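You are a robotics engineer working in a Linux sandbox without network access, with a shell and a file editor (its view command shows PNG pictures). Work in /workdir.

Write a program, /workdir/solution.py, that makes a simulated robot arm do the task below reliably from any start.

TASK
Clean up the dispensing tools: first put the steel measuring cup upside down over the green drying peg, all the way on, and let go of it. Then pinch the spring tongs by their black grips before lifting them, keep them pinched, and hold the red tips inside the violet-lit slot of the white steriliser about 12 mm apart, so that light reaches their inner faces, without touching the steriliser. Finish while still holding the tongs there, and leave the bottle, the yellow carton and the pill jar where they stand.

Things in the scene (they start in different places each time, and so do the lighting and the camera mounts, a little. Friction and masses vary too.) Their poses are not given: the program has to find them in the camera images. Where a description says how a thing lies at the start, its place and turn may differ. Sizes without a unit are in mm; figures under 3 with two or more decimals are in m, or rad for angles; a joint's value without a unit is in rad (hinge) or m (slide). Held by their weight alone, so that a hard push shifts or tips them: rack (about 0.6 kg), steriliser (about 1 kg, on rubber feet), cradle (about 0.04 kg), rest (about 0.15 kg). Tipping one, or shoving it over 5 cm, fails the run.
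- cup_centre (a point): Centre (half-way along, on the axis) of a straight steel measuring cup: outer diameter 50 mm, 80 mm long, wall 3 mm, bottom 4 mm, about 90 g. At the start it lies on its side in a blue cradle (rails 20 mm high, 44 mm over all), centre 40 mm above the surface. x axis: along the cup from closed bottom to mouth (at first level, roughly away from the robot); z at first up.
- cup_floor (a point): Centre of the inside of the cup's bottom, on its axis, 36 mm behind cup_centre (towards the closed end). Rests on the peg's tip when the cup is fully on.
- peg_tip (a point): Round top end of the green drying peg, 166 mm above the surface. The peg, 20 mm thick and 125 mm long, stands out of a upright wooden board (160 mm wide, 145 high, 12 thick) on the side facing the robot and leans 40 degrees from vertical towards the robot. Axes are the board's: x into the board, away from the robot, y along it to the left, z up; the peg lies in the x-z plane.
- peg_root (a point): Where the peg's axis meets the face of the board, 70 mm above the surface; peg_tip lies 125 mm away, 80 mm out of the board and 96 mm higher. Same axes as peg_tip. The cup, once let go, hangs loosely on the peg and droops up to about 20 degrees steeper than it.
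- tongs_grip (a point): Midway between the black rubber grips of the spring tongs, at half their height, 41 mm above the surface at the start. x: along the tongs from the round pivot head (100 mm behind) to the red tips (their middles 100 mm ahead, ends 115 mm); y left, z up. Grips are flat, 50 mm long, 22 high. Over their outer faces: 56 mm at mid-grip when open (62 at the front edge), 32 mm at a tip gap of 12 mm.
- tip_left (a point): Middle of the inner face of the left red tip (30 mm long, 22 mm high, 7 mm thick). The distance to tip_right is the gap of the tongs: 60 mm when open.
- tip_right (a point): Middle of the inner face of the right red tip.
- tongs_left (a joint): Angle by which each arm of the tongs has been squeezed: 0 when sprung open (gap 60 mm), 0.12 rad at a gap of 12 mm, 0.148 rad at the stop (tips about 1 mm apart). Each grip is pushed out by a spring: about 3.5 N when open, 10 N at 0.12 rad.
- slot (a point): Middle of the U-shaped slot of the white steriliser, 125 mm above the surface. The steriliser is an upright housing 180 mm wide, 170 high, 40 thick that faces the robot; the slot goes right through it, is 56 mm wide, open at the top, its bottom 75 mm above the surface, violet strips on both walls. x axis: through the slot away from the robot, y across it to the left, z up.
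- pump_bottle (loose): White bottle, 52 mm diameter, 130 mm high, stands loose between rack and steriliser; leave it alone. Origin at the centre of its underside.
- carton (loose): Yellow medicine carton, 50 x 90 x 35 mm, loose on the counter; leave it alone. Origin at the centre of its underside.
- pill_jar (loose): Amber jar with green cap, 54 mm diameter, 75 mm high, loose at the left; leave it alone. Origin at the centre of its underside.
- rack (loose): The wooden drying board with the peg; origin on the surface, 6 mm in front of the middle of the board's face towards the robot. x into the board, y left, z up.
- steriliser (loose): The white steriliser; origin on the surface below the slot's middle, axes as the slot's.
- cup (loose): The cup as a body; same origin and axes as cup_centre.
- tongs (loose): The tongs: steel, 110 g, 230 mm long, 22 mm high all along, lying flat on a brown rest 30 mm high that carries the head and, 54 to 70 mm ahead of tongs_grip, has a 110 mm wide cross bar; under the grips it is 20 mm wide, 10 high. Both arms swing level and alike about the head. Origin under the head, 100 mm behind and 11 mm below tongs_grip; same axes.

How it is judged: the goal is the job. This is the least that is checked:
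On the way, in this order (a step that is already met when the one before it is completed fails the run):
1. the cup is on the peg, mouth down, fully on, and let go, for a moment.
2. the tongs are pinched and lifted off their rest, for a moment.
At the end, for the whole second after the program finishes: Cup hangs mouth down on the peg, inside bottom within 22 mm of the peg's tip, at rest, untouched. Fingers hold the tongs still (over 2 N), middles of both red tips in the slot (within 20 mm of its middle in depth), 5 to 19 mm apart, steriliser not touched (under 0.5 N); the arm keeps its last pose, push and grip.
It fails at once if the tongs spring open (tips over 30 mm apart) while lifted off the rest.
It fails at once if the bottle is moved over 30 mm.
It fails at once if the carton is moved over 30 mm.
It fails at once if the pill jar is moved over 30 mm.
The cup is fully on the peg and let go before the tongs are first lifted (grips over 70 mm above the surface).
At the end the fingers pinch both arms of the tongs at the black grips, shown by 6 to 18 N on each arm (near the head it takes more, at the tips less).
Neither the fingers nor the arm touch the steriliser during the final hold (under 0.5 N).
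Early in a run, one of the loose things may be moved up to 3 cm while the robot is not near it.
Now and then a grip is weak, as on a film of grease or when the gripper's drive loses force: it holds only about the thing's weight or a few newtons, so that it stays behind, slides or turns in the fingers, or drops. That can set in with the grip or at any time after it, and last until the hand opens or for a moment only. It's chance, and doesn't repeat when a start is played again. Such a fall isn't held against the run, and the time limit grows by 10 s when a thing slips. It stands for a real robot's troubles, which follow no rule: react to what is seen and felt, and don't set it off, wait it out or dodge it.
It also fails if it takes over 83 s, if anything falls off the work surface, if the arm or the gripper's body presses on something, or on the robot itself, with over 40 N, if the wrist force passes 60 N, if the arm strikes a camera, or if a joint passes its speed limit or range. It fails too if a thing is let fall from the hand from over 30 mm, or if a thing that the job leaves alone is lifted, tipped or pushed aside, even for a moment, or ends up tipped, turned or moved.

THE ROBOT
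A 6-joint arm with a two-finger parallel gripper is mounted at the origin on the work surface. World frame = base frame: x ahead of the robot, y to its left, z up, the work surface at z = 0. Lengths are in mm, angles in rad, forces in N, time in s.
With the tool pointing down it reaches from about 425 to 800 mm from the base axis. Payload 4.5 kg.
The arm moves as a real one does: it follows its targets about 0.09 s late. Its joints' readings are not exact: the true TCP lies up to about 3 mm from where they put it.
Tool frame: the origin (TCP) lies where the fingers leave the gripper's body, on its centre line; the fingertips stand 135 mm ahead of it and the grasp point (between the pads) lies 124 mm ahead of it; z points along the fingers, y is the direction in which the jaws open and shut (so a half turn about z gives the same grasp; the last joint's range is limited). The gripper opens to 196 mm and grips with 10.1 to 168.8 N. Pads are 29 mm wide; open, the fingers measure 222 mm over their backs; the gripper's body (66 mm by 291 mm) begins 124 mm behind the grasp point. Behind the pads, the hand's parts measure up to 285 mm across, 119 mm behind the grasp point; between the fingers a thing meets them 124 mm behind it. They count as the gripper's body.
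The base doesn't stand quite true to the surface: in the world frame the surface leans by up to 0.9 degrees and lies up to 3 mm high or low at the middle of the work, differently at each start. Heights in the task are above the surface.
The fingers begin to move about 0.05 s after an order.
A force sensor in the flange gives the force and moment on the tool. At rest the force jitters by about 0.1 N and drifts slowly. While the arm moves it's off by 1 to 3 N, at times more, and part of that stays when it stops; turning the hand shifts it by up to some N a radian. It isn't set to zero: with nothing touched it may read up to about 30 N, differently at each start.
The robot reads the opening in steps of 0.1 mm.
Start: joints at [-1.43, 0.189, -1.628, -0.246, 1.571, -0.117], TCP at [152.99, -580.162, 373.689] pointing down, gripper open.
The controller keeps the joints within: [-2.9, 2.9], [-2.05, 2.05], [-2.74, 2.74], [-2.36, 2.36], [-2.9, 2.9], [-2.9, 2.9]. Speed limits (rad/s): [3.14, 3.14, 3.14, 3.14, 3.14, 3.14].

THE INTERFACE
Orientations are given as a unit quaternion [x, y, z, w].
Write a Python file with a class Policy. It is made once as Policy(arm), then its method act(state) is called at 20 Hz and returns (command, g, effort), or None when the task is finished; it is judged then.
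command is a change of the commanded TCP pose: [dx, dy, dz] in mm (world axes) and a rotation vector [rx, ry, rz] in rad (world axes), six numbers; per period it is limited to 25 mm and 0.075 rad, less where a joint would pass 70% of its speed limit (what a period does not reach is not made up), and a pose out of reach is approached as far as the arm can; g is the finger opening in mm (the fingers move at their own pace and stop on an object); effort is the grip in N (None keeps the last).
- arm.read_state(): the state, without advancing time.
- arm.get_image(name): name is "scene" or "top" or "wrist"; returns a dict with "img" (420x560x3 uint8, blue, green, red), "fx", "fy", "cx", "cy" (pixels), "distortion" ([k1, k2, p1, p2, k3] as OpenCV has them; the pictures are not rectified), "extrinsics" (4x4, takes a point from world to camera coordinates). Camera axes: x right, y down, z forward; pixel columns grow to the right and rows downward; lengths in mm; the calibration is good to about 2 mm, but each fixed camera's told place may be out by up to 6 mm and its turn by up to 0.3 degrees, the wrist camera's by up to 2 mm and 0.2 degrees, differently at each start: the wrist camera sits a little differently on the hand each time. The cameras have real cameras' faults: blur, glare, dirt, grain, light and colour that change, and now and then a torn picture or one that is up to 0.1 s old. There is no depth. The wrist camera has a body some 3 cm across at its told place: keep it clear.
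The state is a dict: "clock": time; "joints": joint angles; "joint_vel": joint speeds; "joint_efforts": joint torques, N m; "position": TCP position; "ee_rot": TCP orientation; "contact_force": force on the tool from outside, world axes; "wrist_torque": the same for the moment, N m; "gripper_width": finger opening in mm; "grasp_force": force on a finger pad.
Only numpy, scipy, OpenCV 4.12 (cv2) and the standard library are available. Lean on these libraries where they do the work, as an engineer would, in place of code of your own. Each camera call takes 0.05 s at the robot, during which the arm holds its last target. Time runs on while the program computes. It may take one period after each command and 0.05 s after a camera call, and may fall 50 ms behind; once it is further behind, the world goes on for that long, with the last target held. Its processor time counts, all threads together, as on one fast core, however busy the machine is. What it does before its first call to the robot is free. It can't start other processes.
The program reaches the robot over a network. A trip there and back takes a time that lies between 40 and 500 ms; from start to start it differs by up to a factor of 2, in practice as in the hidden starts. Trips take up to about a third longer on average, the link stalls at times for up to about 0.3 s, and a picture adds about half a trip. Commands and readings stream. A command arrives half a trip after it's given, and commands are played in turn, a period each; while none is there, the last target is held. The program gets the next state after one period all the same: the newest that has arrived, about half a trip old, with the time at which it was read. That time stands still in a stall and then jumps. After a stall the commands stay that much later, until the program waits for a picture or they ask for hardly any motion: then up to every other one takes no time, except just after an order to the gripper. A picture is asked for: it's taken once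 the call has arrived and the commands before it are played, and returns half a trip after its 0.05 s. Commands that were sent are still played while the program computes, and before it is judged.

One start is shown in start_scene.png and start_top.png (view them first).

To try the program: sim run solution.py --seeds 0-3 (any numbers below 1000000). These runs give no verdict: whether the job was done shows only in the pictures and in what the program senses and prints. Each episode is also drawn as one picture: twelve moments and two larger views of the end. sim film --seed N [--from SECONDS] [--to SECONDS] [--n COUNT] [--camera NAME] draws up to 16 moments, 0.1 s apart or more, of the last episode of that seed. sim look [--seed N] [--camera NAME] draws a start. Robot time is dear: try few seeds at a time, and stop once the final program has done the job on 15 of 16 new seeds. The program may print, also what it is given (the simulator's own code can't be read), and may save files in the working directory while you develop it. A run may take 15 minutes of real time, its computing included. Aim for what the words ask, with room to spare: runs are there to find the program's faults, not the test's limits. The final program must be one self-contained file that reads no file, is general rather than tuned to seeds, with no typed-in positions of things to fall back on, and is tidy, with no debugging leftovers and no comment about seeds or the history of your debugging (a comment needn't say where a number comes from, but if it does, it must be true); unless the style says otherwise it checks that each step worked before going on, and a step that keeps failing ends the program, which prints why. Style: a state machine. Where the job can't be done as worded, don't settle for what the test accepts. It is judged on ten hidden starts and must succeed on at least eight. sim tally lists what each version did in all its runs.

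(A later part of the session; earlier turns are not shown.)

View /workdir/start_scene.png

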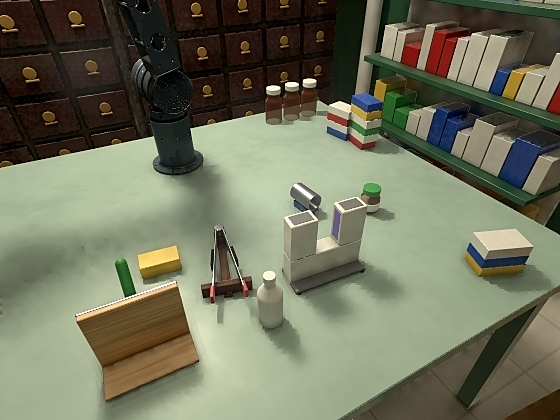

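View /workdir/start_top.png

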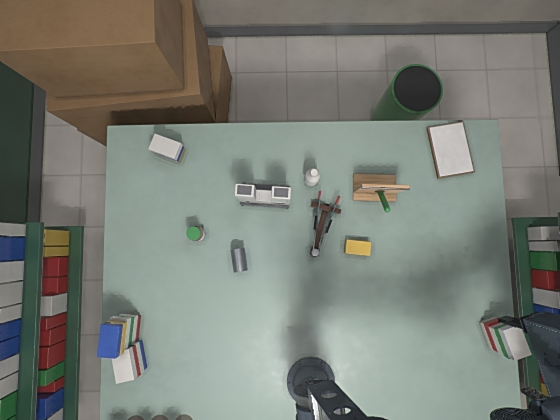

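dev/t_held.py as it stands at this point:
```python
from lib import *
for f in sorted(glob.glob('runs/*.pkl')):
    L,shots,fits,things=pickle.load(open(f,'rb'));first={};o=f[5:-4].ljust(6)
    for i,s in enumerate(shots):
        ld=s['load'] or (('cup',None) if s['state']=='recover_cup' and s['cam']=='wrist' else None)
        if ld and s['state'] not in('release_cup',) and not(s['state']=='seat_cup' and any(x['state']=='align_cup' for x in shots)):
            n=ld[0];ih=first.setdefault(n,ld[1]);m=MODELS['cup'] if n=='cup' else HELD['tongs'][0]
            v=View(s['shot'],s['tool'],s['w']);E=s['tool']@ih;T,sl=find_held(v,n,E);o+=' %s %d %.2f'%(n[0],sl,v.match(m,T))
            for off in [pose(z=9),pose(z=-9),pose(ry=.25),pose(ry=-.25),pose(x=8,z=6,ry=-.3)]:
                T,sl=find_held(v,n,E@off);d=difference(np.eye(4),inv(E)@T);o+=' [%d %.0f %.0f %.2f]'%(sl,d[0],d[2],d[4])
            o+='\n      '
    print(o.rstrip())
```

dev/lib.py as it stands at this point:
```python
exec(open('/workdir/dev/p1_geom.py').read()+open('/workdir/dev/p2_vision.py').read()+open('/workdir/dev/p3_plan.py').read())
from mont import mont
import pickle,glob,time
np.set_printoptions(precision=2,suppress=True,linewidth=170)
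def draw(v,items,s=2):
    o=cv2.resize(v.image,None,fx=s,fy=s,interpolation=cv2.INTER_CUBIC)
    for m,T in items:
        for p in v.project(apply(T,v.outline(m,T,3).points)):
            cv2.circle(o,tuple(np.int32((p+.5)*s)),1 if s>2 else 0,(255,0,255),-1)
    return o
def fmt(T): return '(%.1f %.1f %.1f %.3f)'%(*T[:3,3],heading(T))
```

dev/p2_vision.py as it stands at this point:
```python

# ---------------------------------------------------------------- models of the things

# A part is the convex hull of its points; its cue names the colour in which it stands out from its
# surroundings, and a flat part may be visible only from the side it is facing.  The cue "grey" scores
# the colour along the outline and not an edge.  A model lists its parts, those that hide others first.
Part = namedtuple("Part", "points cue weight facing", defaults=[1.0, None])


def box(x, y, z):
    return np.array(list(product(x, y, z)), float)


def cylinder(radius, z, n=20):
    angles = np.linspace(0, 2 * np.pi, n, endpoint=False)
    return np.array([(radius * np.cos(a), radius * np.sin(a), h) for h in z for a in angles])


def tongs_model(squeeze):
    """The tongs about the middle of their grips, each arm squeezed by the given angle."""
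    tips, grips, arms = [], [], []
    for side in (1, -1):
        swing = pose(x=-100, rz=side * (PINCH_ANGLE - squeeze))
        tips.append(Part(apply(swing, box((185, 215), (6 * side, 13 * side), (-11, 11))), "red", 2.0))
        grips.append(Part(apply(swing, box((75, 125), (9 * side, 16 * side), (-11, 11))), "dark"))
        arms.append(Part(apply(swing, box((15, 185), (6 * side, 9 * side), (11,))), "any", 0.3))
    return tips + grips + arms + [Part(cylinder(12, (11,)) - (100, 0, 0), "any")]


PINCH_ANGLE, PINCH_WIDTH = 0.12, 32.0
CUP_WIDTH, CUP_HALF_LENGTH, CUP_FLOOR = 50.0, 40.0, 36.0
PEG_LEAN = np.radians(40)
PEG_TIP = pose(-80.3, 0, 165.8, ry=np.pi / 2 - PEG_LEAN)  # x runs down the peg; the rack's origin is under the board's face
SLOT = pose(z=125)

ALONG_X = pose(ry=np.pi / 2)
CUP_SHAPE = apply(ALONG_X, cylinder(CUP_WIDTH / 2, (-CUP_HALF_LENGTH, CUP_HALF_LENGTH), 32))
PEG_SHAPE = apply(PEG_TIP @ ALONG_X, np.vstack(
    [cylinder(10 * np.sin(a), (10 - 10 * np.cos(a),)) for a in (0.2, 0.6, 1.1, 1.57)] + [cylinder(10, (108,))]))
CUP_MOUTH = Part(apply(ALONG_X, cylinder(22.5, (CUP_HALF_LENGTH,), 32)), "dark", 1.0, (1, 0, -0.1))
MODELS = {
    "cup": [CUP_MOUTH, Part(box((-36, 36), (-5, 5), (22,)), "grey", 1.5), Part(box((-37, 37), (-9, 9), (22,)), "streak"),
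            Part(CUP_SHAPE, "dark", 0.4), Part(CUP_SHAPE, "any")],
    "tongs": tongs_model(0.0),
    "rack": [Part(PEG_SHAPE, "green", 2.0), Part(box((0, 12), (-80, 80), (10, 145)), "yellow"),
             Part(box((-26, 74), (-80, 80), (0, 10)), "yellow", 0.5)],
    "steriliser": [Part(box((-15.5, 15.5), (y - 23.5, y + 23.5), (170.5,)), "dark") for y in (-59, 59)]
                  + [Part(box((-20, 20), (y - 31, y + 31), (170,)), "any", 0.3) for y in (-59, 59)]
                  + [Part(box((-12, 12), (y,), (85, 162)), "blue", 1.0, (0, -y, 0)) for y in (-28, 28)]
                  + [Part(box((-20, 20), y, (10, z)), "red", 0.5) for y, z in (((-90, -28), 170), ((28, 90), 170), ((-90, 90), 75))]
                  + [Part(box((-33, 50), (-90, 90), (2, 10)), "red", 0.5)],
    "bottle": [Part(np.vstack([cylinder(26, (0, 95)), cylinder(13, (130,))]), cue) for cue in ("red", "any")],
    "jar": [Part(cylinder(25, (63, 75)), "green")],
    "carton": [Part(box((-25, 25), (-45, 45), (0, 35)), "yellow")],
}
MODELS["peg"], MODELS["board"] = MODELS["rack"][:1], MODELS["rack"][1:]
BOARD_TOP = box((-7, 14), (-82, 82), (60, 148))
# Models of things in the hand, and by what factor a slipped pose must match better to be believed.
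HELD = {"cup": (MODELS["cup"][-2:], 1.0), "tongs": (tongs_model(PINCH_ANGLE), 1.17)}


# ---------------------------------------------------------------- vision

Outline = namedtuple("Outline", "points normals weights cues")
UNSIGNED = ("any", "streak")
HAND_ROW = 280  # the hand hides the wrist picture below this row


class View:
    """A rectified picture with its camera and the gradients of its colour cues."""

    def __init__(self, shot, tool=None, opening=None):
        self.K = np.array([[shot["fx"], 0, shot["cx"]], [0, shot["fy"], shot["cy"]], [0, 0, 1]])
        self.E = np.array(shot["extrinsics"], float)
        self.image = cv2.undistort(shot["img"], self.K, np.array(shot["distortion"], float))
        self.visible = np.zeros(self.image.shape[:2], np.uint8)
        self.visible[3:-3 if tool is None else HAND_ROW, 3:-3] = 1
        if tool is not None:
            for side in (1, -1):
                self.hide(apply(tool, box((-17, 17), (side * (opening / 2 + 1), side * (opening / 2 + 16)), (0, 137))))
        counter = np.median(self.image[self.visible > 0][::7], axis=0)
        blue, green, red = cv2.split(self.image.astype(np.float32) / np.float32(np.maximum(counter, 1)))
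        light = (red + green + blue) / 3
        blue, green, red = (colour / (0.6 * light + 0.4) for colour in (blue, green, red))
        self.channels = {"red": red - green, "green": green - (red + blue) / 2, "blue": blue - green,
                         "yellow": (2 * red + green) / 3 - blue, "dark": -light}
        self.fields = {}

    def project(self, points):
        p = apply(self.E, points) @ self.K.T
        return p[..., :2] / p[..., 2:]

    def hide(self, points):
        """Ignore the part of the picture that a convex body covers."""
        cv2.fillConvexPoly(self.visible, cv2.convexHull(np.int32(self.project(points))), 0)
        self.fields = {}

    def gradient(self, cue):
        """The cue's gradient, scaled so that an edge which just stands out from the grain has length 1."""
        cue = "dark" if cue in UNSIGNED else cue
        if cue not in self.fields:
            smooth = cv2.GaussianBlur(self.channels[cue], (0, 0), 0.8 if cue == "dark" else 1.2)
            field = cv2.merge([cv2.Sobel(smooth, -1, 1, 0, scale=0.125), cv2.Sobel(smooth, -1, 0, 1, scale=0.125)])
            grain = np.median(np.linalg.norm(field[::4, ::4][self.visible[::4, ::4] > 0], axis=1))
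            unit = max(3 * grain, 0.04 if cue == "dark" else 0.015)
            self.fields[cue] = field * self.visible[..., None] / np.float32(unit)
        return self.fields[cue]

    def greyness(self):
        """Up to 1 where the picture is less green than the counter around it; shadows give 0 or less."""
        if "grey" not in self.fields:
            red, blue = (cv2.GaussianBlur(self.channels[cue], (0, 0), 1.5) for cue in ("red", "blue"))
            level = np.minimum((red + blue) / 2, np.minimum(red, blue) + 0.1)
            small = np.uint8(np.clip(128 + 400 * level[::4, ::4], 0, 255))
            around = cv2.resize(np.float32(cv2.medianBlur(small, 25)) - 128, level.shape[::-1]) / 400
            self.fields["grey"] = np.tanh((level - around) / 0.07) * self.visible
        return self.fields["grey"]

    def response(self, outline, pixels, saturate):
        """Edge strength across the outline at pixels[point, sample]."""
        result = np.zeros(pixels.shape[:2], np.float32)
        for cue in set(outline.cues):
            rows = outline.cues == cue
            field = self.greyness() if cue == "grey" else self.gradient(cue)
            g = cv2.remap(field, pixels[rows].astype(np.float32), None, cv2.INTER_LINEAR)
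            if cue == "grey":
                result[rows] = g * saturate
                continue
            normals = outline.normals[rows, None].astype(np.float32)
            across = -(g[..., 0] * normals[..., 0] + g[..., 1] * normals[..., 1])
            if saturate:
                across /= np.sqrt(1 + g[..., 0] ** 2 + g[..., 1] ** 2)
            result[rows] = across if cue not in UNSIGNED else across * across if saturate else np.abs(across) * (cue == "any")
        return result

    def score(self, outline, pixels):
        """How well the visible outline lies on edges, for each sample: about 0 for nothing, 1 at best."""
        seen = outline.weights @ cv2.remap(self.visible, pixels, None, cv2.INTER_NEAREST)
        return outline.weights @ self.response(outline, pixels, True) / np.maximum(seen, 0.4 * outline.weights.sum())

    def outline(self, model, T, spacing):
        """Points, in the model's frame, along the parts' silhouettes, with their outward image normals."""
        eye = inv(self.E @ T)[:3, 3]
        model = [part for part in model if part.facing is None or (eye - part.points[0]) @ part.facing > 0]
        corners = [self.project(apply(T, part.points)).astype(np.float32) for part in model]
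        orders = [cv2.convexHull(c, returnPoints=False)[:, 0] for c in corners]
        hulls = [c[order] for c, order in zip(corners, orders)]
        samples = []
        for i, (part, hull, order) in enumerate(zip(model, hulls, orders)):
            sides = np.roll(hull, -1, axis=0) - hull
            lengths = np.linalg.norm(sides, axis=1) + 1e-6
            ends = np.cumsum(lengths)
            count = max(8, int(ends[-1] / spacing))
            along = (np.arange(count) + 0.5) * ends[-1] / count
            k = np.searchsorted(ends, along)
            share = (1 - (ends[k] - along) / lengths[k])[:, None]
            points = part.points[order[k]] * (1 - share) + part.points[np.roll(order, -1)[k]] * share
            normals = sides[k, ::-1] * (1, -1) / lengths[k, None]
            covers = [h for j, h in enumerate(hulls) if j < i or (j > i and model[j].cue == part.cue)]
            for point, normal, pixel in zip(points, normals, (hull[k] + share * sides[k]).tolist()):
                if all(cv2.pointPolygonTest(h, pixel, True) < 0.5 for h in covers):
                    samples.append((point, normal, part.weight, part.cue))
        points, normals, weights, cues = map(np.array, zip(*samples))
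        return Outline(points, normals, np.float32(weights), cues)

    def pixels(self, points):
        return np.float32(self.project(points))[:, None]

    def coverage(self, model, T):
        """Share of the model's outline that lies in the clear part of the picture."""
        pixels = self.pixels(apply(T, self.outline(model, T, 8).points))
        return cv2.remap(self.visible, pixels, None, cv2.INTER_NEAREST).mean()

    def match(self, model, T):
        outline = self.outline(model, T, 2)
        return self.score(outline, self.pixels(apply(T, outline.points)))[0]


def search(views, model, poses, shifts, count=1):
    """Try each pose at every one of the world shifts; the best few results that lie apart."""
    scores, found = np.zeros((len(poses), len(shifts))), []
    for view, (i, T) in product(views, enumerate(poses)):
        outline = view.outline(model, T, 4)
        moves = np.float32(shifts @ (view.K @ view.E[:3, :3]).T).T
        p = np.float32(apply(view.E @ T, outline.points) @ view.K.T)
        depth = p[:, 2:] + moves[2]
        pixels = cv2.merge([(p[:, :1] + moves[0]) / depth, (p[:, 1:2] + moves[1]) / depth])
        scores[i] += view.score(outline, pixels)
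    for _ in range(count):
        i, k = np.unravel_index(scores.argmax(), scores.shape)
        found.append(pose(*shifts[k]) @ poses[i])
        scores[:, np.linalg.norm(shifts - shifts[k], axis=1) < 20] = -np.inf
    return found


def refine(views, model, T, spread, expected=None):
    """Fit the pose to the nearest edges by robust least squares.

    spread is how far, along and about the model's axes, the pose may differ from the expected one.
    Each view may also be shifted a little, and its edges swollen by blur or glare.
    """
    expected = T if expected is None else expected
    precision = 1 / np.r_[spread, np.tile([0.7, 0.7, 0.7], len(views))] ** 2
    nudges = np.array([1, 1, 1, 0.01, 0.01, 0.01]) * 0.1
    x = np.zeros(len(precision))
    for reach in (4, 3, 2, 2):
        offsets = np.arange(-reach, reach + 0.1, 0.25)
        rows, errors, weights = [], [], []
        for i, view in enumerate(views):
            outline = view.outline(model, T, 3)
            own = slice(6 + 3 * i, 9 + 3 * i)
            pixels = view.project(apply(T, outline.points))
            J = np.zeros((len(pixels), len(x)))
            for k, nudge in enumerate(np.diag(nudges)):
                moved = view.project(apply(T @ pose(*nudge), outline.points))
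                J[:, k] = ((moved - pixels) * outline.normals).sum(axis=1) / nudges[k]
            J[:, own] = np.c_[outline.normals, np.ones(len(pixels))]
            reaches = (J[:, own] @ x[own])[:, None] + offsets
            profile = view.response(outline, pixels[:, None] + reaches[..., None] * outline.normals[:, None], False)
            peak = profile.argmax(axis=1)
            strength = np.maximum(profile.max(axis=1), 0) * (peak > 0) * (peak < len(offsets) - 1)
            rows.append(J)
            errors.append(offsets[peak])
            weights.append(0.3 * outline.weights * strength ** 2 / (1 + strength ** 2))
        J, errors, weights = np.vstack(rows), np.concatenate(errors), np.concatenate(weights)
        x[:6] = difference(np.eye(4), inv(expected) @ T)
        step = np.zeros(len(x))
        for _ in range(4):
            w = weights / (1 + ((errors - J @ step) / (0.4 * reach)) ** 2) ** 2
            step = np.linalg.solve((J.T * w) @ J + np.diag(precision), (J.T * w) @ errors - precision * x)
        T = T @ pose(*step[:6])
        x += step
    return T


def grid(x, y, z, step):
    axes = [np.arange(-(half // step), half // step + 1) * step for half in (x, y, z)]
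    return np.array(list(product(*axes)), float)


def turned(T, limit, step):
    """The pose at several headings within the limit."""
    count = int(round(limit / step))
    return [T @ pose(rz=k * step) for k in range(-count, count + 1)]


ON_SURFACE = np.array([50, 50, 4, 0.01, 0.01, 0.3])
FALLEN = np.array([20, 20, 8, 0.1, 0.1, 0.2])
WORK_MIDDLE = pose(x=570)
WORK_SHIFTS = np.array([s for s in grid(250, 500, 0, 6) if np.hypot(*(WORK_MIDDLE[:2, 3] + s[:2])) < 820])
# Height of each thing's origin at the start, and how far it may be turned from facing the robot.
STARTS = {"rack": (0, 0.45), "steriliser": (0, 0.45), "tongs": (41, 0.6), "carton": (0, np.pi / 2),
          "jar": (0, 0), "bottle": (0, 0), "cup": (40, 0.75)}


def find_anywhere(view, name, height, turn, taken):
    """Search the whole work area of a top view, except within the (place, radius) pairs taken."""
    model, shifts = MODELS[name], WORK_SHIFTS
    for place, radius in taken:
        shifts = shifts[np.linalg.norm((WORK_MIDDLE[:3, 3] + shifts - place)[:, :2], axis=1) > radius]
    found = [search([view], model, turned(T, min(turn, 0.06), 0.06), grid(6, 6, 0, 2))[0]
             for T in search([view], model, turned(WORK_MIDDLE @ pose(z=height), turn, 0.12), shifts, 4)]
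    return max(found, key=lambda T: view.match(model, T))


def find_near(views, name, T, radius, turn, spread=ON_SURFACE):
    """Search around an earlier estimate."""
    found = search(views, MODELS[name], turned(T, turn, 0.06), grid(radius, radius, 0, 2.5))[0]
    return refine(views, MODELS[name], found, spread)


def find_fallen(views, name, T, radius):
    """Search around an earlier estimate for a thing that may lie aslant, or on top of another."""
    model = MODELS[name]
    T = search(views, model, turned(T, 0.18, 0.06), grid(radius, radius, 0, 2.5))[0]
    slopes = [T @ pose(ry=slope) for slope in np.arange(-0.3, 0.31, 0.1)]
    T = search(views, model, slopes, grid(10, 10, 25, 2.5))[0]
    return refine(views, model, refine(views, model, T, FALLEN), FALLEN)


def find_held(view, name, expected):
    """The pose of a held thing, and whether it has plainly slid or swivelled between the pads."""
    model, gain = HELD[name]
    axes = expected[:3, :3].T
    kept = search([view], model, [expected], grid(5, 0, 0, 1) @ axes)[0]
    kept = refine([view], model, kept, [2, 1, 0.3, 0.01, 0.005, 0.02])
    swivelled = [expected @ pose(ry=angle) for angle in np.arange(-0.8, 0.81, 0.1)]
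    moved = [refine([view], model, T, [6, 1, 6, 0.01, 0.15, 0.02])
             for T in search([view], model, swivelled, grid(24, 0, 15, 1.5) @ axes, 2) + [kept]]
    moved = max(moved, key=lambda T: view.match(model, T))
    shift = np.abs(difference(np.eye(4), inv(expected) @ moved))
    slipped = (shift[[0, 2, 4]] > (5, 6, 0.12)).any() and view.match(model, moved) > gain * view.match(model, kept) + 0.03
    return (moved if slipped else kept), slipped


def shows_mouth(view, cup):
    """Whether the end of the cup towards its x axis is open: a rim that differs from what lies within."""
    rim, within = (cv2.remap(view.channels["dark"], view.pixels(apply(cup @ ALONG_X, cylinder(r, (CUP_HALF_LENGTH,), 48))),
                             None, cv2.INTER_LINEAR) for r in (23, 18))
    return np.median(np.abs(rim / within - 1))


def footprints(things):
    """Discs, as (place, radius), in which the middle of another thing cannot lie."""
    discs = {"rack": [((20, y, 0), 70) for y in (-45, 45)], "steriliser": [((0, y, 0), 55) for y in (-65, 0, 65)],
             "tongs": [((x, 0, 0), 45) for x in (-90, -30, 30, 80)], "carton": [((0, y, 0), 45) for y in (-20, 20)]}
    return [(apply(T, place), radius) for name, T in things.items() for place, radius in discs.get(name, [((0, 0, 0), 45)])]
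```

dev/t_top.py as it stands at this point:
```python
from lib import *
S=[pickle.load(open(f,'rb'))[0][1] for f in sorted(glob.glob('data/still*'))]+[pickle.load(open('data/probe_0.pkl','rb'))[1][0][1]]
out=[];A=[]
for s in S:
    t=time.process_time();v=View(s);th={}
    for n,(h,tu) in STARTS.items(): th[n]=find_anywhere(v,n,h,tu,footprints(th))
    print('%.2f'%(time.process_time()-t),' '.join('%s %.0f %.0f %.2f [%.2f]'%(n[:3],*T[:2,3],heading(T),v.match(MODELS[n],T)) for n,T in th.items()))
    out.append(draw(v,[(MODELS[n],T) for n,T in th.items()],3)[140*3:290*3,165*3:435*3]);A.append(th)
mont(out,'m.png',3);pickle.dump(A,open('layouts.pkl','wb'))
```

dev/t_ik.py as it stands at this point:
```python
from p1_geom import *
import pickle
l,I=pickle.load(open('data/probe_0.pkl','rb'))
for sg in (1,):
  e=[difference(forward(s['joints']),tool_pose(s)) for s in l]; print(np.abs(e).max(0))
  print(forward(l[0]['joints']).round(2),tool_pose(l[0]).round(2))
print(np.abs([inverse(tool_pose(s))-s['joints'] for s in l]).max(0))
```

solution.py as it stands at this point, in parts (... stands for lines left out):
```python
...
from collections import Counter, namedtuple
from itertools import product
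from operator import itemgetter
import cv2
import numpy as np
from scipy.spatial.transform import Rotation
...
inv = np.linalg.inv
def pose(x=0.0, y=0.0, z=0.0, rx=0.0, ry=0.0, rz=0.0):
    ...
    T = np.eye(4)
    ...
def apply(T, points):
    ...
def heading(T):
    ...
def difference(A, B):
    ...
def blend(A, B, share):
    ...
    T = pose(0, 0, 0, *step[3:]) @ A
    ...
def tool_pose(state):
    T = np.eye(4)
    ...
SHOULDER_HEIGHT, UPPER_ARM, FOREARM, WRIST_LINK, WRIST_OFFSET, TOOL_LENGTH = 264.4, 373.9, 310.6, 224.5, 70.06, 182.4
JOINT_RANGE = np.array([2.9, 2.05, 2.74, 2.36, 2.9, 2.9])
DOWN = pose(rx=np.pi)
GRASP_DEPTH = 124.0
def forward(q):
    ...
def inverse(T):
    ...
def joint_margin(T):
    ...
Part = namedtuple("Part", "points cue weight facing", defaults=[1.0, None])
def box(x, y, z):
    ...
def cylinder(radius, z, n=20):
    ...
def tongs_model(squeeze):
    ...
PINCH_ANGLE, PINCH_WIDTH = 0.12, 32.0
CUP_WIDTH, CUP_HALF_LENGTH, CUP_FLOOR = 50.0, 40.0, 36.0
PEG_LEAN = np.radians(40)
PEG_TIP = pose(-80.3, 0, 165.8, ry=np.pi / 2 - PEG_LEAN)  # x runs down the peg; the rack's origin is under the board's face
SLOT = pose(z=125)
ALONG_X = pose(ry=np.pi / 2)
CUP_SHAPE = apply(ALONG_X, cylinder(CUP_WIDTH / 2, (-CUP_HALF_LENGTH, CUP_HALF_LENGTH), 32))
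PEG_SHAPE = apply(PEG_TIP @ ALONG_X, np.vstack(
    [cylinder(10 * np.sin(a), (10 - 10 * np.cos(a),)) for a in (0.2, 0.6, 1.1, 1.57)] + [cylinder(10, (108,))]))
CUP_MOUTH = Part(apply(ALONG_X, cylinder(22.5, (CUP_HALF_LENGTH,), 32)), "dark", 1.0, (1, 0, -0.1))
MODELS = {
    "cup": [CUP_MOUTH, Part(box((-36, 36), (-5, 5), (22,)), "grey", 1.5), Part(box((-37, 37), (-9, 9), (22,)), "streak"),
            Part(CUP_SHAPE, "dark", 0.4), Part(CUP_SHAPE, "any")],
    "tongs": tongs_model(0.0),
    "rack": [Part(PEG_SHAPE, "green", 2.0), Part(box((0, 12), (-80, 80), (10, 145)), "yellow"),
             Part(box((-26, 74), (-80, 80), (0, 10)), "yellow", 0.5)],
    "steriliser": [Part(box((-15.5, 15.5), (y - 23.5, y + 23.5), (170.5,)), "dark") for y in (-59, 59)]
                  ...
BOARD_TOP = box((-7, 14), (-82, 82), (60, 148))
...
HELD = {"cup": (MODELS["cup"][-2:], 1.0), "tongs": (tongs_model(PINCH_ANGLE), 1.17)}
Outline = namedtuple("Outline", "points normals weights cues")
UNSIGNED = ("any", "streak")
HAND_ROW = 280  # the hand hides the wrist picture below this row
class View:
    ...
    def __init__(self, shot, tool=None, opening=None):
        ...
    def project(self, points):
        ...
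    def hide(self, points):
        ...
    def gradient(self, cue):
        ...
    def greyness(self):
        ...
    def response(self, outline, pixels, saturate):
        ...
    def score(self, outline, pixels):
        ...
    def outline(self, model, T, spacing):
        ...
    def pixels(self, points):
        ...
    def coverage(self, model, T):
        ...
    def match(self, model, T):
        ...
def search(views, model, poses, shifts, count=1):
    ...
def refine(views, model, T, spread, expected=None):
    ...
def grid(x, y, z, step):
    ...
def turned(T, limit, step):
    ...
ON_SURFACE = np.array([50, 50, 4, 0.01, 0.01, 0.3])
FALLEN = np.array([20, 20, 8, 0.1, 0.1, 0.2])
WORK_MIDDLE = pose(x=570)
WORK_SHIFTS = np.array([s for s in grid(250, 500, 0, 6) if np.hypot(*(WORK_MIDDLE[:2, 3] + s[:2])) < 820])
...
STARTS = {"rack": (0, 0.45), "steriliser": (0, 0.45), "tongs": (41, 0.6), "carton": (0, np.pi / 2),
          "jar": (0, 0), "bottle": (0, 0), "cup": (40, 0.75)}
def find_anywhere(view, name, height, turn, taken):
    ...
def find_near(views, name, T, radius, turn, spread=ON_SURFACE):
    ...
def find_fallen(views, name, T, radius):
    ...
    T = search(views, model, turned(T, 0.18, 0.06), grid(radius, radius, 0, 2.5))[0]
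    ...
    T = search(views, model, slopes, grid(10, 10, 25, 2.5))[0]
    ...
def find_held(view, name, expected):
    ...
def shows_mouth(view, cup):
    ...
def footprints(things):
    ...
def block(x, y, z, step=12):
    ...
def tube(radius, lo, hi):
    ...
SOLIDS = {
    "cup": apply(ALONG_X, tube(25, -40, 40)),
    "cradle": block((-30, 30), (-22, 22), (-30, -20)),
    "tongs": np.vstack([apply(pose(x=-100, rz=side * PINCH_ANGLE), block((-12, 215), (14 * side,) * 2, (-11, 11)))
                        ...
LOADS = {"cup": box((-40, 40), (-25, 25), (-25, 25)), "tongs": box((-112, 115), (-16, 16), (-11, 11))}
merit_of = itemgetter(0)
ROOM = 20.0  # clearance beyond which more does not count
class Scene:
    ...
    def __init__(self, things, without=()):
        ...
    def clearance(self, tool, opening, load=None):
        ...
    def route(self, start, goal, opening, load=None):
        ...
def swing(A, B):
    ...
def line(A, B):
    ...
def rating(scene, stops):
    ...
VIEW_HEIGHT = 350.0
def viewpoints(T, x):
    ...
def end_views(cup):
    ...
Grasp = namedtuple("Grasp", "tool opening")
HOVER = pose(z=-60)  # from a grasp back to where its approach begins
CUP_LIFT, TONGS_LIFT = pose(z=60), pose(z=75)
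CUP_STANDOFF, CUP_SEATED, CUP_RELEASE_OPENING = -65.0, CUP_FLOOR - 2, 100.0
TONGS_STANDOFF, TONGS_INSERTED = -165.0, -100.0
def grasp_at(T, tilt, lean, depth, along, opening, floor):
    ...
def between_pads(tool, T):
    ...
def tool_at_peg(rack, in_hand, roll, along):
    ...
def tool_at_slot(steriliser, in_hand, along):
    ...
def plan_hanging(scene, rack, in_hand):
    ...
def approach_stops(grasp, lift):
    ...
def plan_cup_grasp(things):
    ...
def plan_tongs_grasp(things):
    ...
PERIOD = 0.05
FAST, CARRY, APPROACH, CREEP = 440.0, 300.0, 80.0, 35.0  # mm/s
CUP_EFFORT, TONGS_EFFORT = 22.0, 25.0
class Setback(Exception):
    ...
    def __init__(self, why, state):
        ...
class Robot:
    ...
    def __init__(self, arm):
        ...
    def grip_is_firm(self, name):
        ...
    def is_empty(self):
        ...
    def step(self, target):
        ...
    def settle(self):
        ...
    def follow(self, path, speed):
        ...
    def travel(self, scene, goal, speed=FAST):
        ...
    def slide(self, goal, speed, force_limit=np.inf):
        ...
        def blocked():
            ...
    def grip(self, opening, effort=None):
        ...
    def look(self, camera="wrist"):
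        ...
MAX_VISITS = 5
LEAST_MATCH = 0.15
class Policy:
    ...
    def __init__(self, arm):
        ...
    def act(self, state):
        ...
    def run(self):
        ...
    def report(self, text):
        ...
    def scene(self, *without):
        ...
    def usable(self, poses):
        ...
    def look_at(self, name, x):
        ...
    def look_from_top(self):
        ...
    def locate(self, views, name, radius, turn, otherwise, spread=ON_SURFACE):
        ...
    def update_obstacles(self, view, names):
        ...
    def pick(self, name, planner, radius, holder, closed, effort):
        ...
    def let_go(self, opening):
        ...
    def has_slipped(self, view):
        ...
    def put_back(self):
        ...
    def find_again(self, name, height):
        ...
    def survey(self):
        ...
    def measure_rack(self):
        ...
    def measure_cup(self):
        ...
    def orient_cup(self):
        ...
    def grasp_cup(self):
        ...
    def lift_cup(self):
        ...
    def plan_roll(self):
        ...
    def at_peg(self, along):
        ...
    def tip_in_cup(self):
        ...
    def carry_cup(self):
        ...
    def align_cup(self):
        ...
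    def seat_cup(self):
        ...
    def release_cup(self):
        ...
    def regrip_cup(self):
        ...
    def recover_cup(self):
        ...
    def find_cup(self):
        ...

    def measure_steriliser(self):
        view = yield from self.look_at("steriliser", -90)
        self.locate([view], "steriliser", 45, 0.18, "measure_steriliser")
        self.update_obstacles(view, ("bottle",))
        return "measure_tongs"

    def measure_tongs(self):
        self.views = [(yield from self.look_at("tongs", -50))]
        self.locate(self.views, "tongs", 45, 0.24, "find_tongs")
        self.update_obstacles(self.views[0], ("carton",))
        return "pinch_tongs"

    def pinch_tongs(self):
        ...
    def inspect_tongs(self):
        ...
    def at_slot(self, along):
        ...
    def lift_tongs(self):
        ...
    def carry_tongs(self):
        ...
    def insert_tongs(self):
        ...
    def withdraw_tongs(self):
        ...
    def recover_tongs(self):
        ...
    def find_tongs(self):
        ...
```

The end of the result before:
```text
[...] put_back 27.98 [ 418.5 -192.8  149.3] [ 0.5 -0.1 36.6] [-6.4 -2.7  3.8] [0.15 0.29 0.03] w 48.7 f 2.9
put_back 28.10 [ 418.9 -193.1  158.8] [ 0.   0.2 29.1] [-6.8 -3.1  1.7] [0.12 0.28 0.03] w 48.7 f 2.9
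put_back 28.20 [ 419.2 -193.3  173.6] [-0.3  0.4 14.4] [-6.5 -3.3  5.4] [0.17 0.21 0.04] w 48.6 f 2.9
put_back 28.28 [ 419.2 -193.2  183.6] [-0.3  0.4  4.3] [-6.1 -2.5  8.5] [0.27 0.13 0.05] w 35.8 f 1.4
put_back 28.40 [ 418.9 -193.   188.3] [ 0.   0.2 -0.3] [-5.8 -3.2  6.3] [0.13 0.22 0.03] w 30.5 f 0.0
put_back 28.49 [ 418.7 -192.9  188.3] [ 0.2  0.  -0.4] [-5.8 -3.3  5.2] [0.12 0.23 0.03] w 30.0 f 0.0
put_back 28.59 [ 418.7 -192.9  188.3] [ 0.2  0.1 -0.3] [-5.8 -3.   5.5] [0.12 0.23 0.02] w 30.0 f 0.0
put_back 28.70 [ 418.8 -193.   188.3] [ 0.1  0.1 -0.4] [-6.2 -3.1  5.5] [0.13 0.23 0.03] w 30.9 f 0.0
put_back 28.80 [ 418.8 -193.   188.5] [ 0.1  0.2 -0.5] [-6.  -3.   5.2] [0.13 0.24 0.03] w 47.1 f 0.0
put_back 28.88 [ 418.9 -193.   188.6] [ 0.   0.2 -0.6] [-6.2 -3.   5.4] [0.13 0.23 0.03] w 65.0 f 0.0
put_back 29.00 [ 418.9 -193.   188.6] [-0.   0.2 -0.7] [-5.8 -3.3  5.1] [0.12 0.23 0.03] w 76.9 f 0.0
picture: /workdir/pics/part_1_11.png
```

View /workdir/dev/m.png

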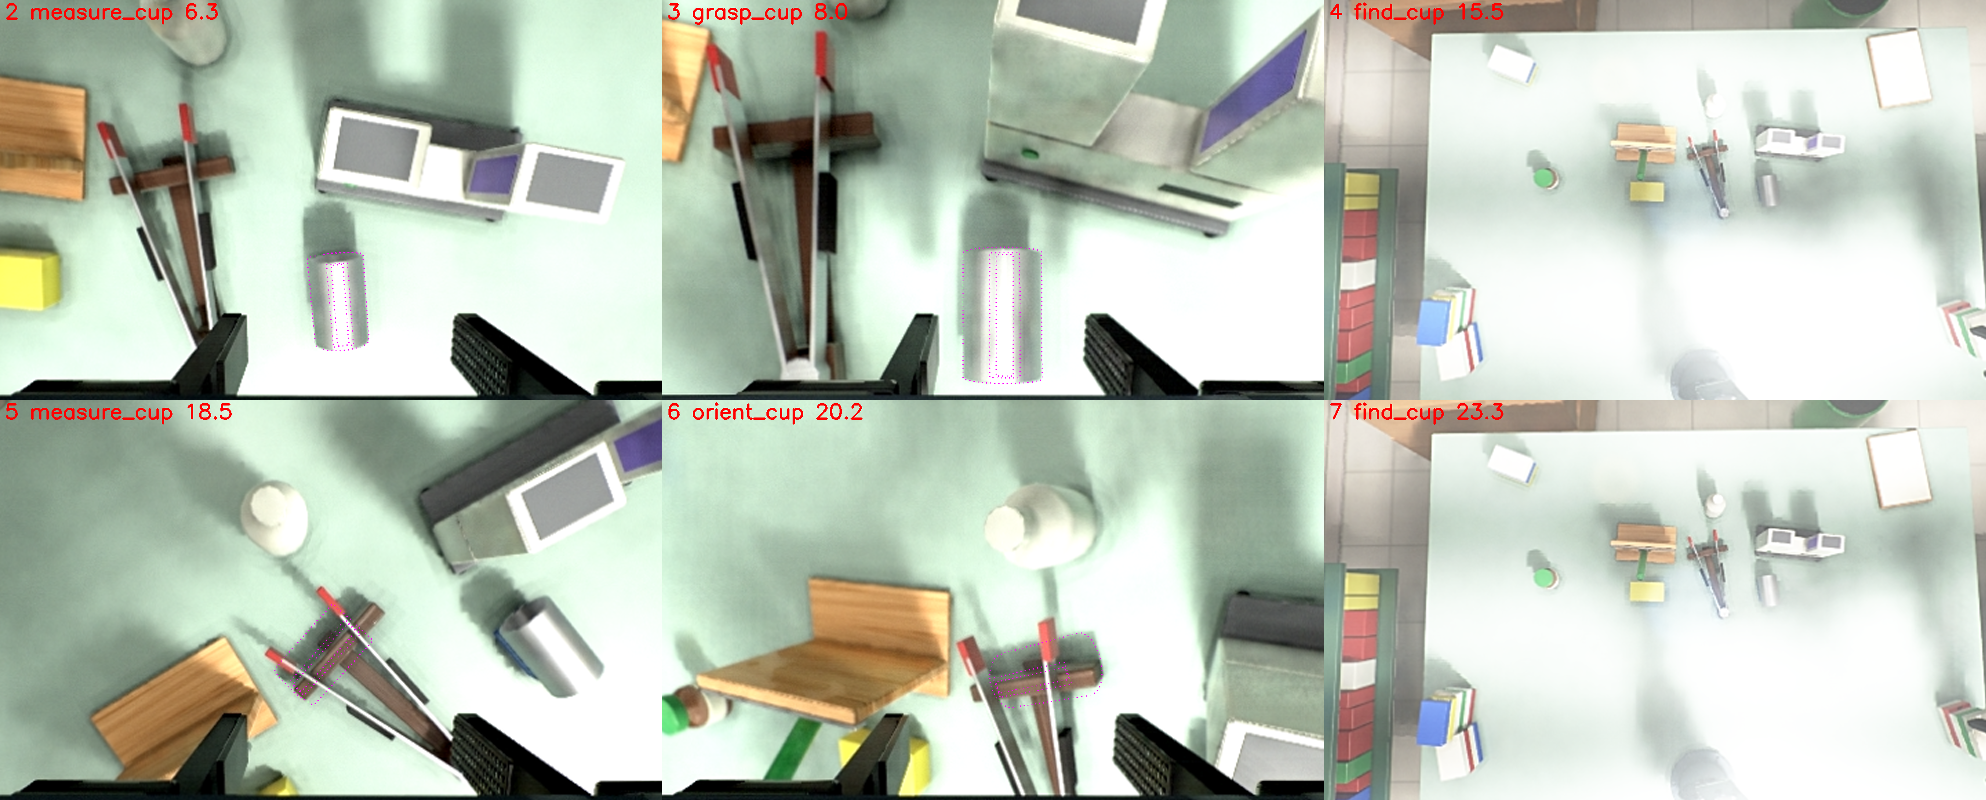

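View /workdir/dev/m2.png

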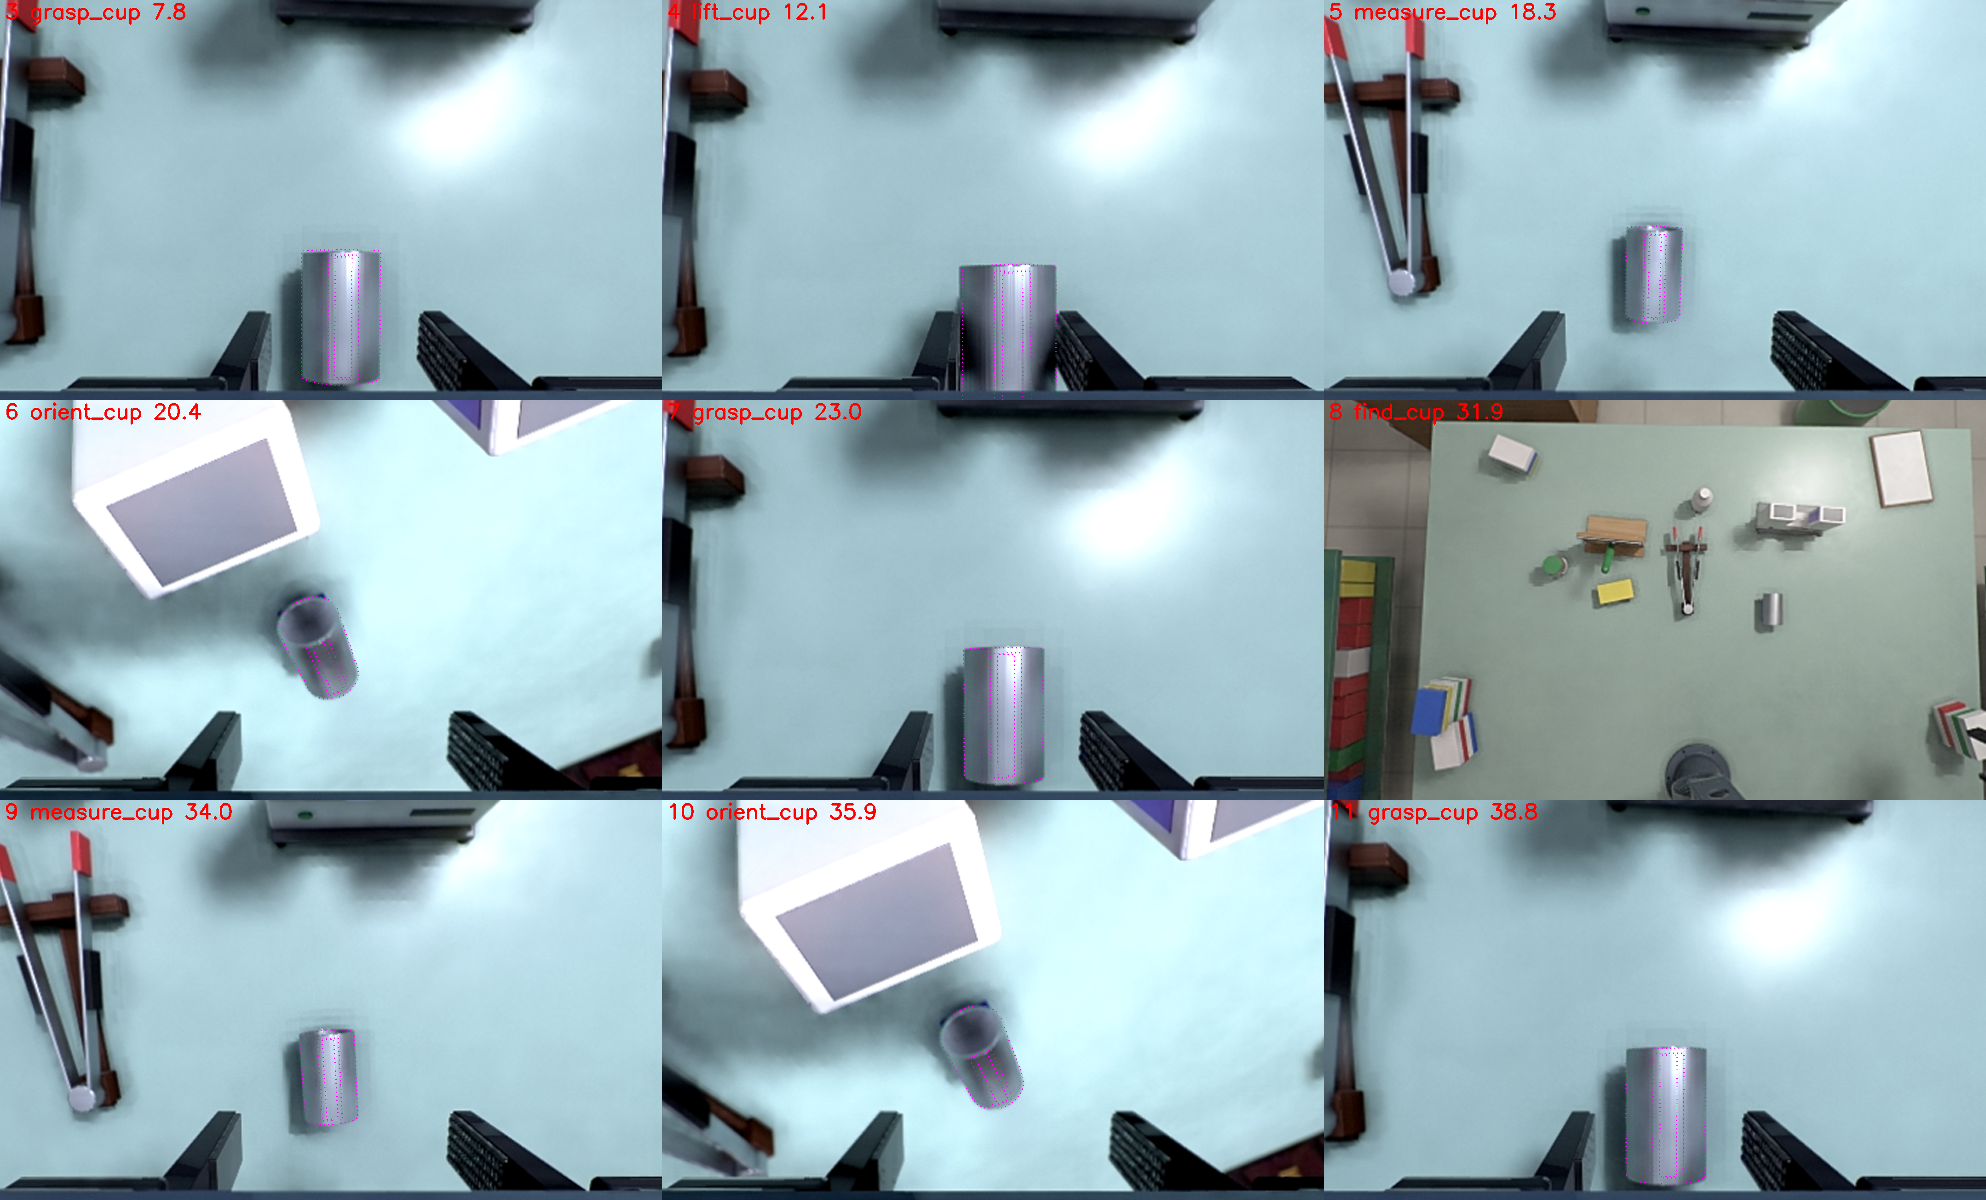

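```bash
cd /workdir/dev; cat > t_tz.py <<'E'
from lib import *
R=[]
for f in sorted(glob.glob('runs/*.pkl')):
    L,shots,fits,things=pickle.load(open(f,'rb'))
    for k,n,T in fits:
        if n=='tongs' and shots[k]['state']=='measure_tongs':
            s=shots[k];v=View(s['shot'],s['tool'],s['w']);z=41+(things['rack'][2,3]+things['steriliser'][2,3])/2
            T0=refine([v],MODELS['tongs'],pose(z=z-T[2,3])@T,[9,9,.01,.001,.001,.1]);m=MODELS['tongs']
            r=[T[2,3]-z]
            for p in (0,1,2,3,6):
                r+=list((inv(T0)@refine([v],[m[p]],T0,[9,9,.01,.001,.001,.001]))[:2,3])
            R.append(r);print(np.array(r).round(1))
print(np.median(R,0))
E
python3 - <<'E'
s=open('p2_vision.py').read()
a=s.index("def footprints")
s=s[:a]+'''FOOTPRINTS = {
    "rack": [(20, y, 70) for y in (-45, 45)],
    "steriliser": [(0, y, 55) for y in (-65, 0, 65)],
    "tongs": [(x, 0, 45) for x in (-90, -30, 30, 80)] + [(62, y, 30) for y in (-35, 35)],
    "carton": [(0, y, 45) for y in (-20, 20)],
    "jar": [(0, 0, 45)],
    "bottle": [(0, 0, 45)],
}


def footprints(things):
    """Discs, as (place, radius), in which the middle of another thing cannot lie."""
    return [(apply(T, (x, y, 0)), radius) for name, T in things.items() for x, y, radius in FOOTPRINTS.get(name, [])]

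'''
open('p2_vision.py','w').write(s)
E
cat > t_any.py <<'E'
from lib import *
from multiprocessing import Pool
S=[pickle.load(open(f,'rb'))[0][1] for f in sorted(glob.glob('data/still*'))]+[pickle.load(open('data/probe_0.pkl','rb'))[1][0][1]]
S+=[{**S[6],'img':cv2.imread(f)} for f in sorted(glob.glob('tops/*'))]
A=pickle.load(open('layouts.pkl','rb'))
def one(i):
    v=View(S[i]);o=[]
    for n,h,tu in(('cup',25,np.pi/2),('tongs',21,np.pi)):
        f=footprints({k:T for k,T in A[i].items() if k!=n});t=time.process_time();T=find_anywhere(v,n,h,tu,f);t=time.process_time()-t;T2=find_anywhere(v,n,h,tu,f+[(T[:3,3],50)])
        o+=[np.linalg.norm((T-A[i][n])[:2,3]),v.match(MODELS[n],T)-v.match(MODELS[n],T2),t]
    return o
R=np.array(Pool(4).map(one,range(len(S))));print(R.max(0),R.min(0),np.sort(R[:,1])[:8],np.sort(R[:,0])[-4:])
E
export OMP_NUM_THREADS=1; python3 t_tz.py; python3 t_any.py
```

```text
[ 2.4 -0.1  0.5  0.9 -1.2  0.3  0.2  0.8 -0.4 -3.4  0.5]
[ 5.6  0.1  0.4  0.7 -1.1  0.1  0.4  0.7 -1.9 -4.   0.3]
[ 3.   0.   0.2  0.5 -1.1  0.5  0.2  0.7 -0.7 -3.6 -0.7]
[ 6.3  0.5  0.4  0.9 -1.   0.2  0.3  0.5 -1.4 -2.6 -0.1]
[ 3.4  0.4  0.2  0.5 -1.1  0.1  0.4  0.5 -1.5 -2.9  0.2]
[ 0.  -0.1  0.3  0.8 -0.8  0.3  0.3  0.8 -1.6 -2.   0.1]
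[ 5.1  0.3  0.4  0.8 -1.   0.4  0.3  0.4 -1.7 -3.   0.5]
[ 1.4  0.1  0.3  0.7 -1.2  0.3  0.3  0.6  0.1 -3.6  0. ]
[ 0.7 -0.3  0.2  0.7 -0.9  0.6 -0.   1.1 -1.3 -2.6  0.3]
[ 4.6  0.1  0.3  1.1 -1.1  0.1  0.5  0.6 -1.7 -3.5  0.7]
[ 2.3  0.3  0.6  0.3 -0.9  0.4  0.5  1.  -0.8 -3.   0.6]
[ 3.3  0.2  0.3  0.8 -1.   0.3  0.1  0.8 -1.6 -2.  -0.7]
[ 3.16  0.11  0.31  0.76 -1.05  0.3   0.26  0.67 -1.48 -2.99  0.25]
[20.88  0.33  0.9   4.    0.49  2.32] [0.   0.03 0.41 0.   0.24 1.4 ] [0.03 0.07 0.08 0.09 0.1  0.1  0.11 0.11] [ 4.47  6.    8.25 20.88]
```

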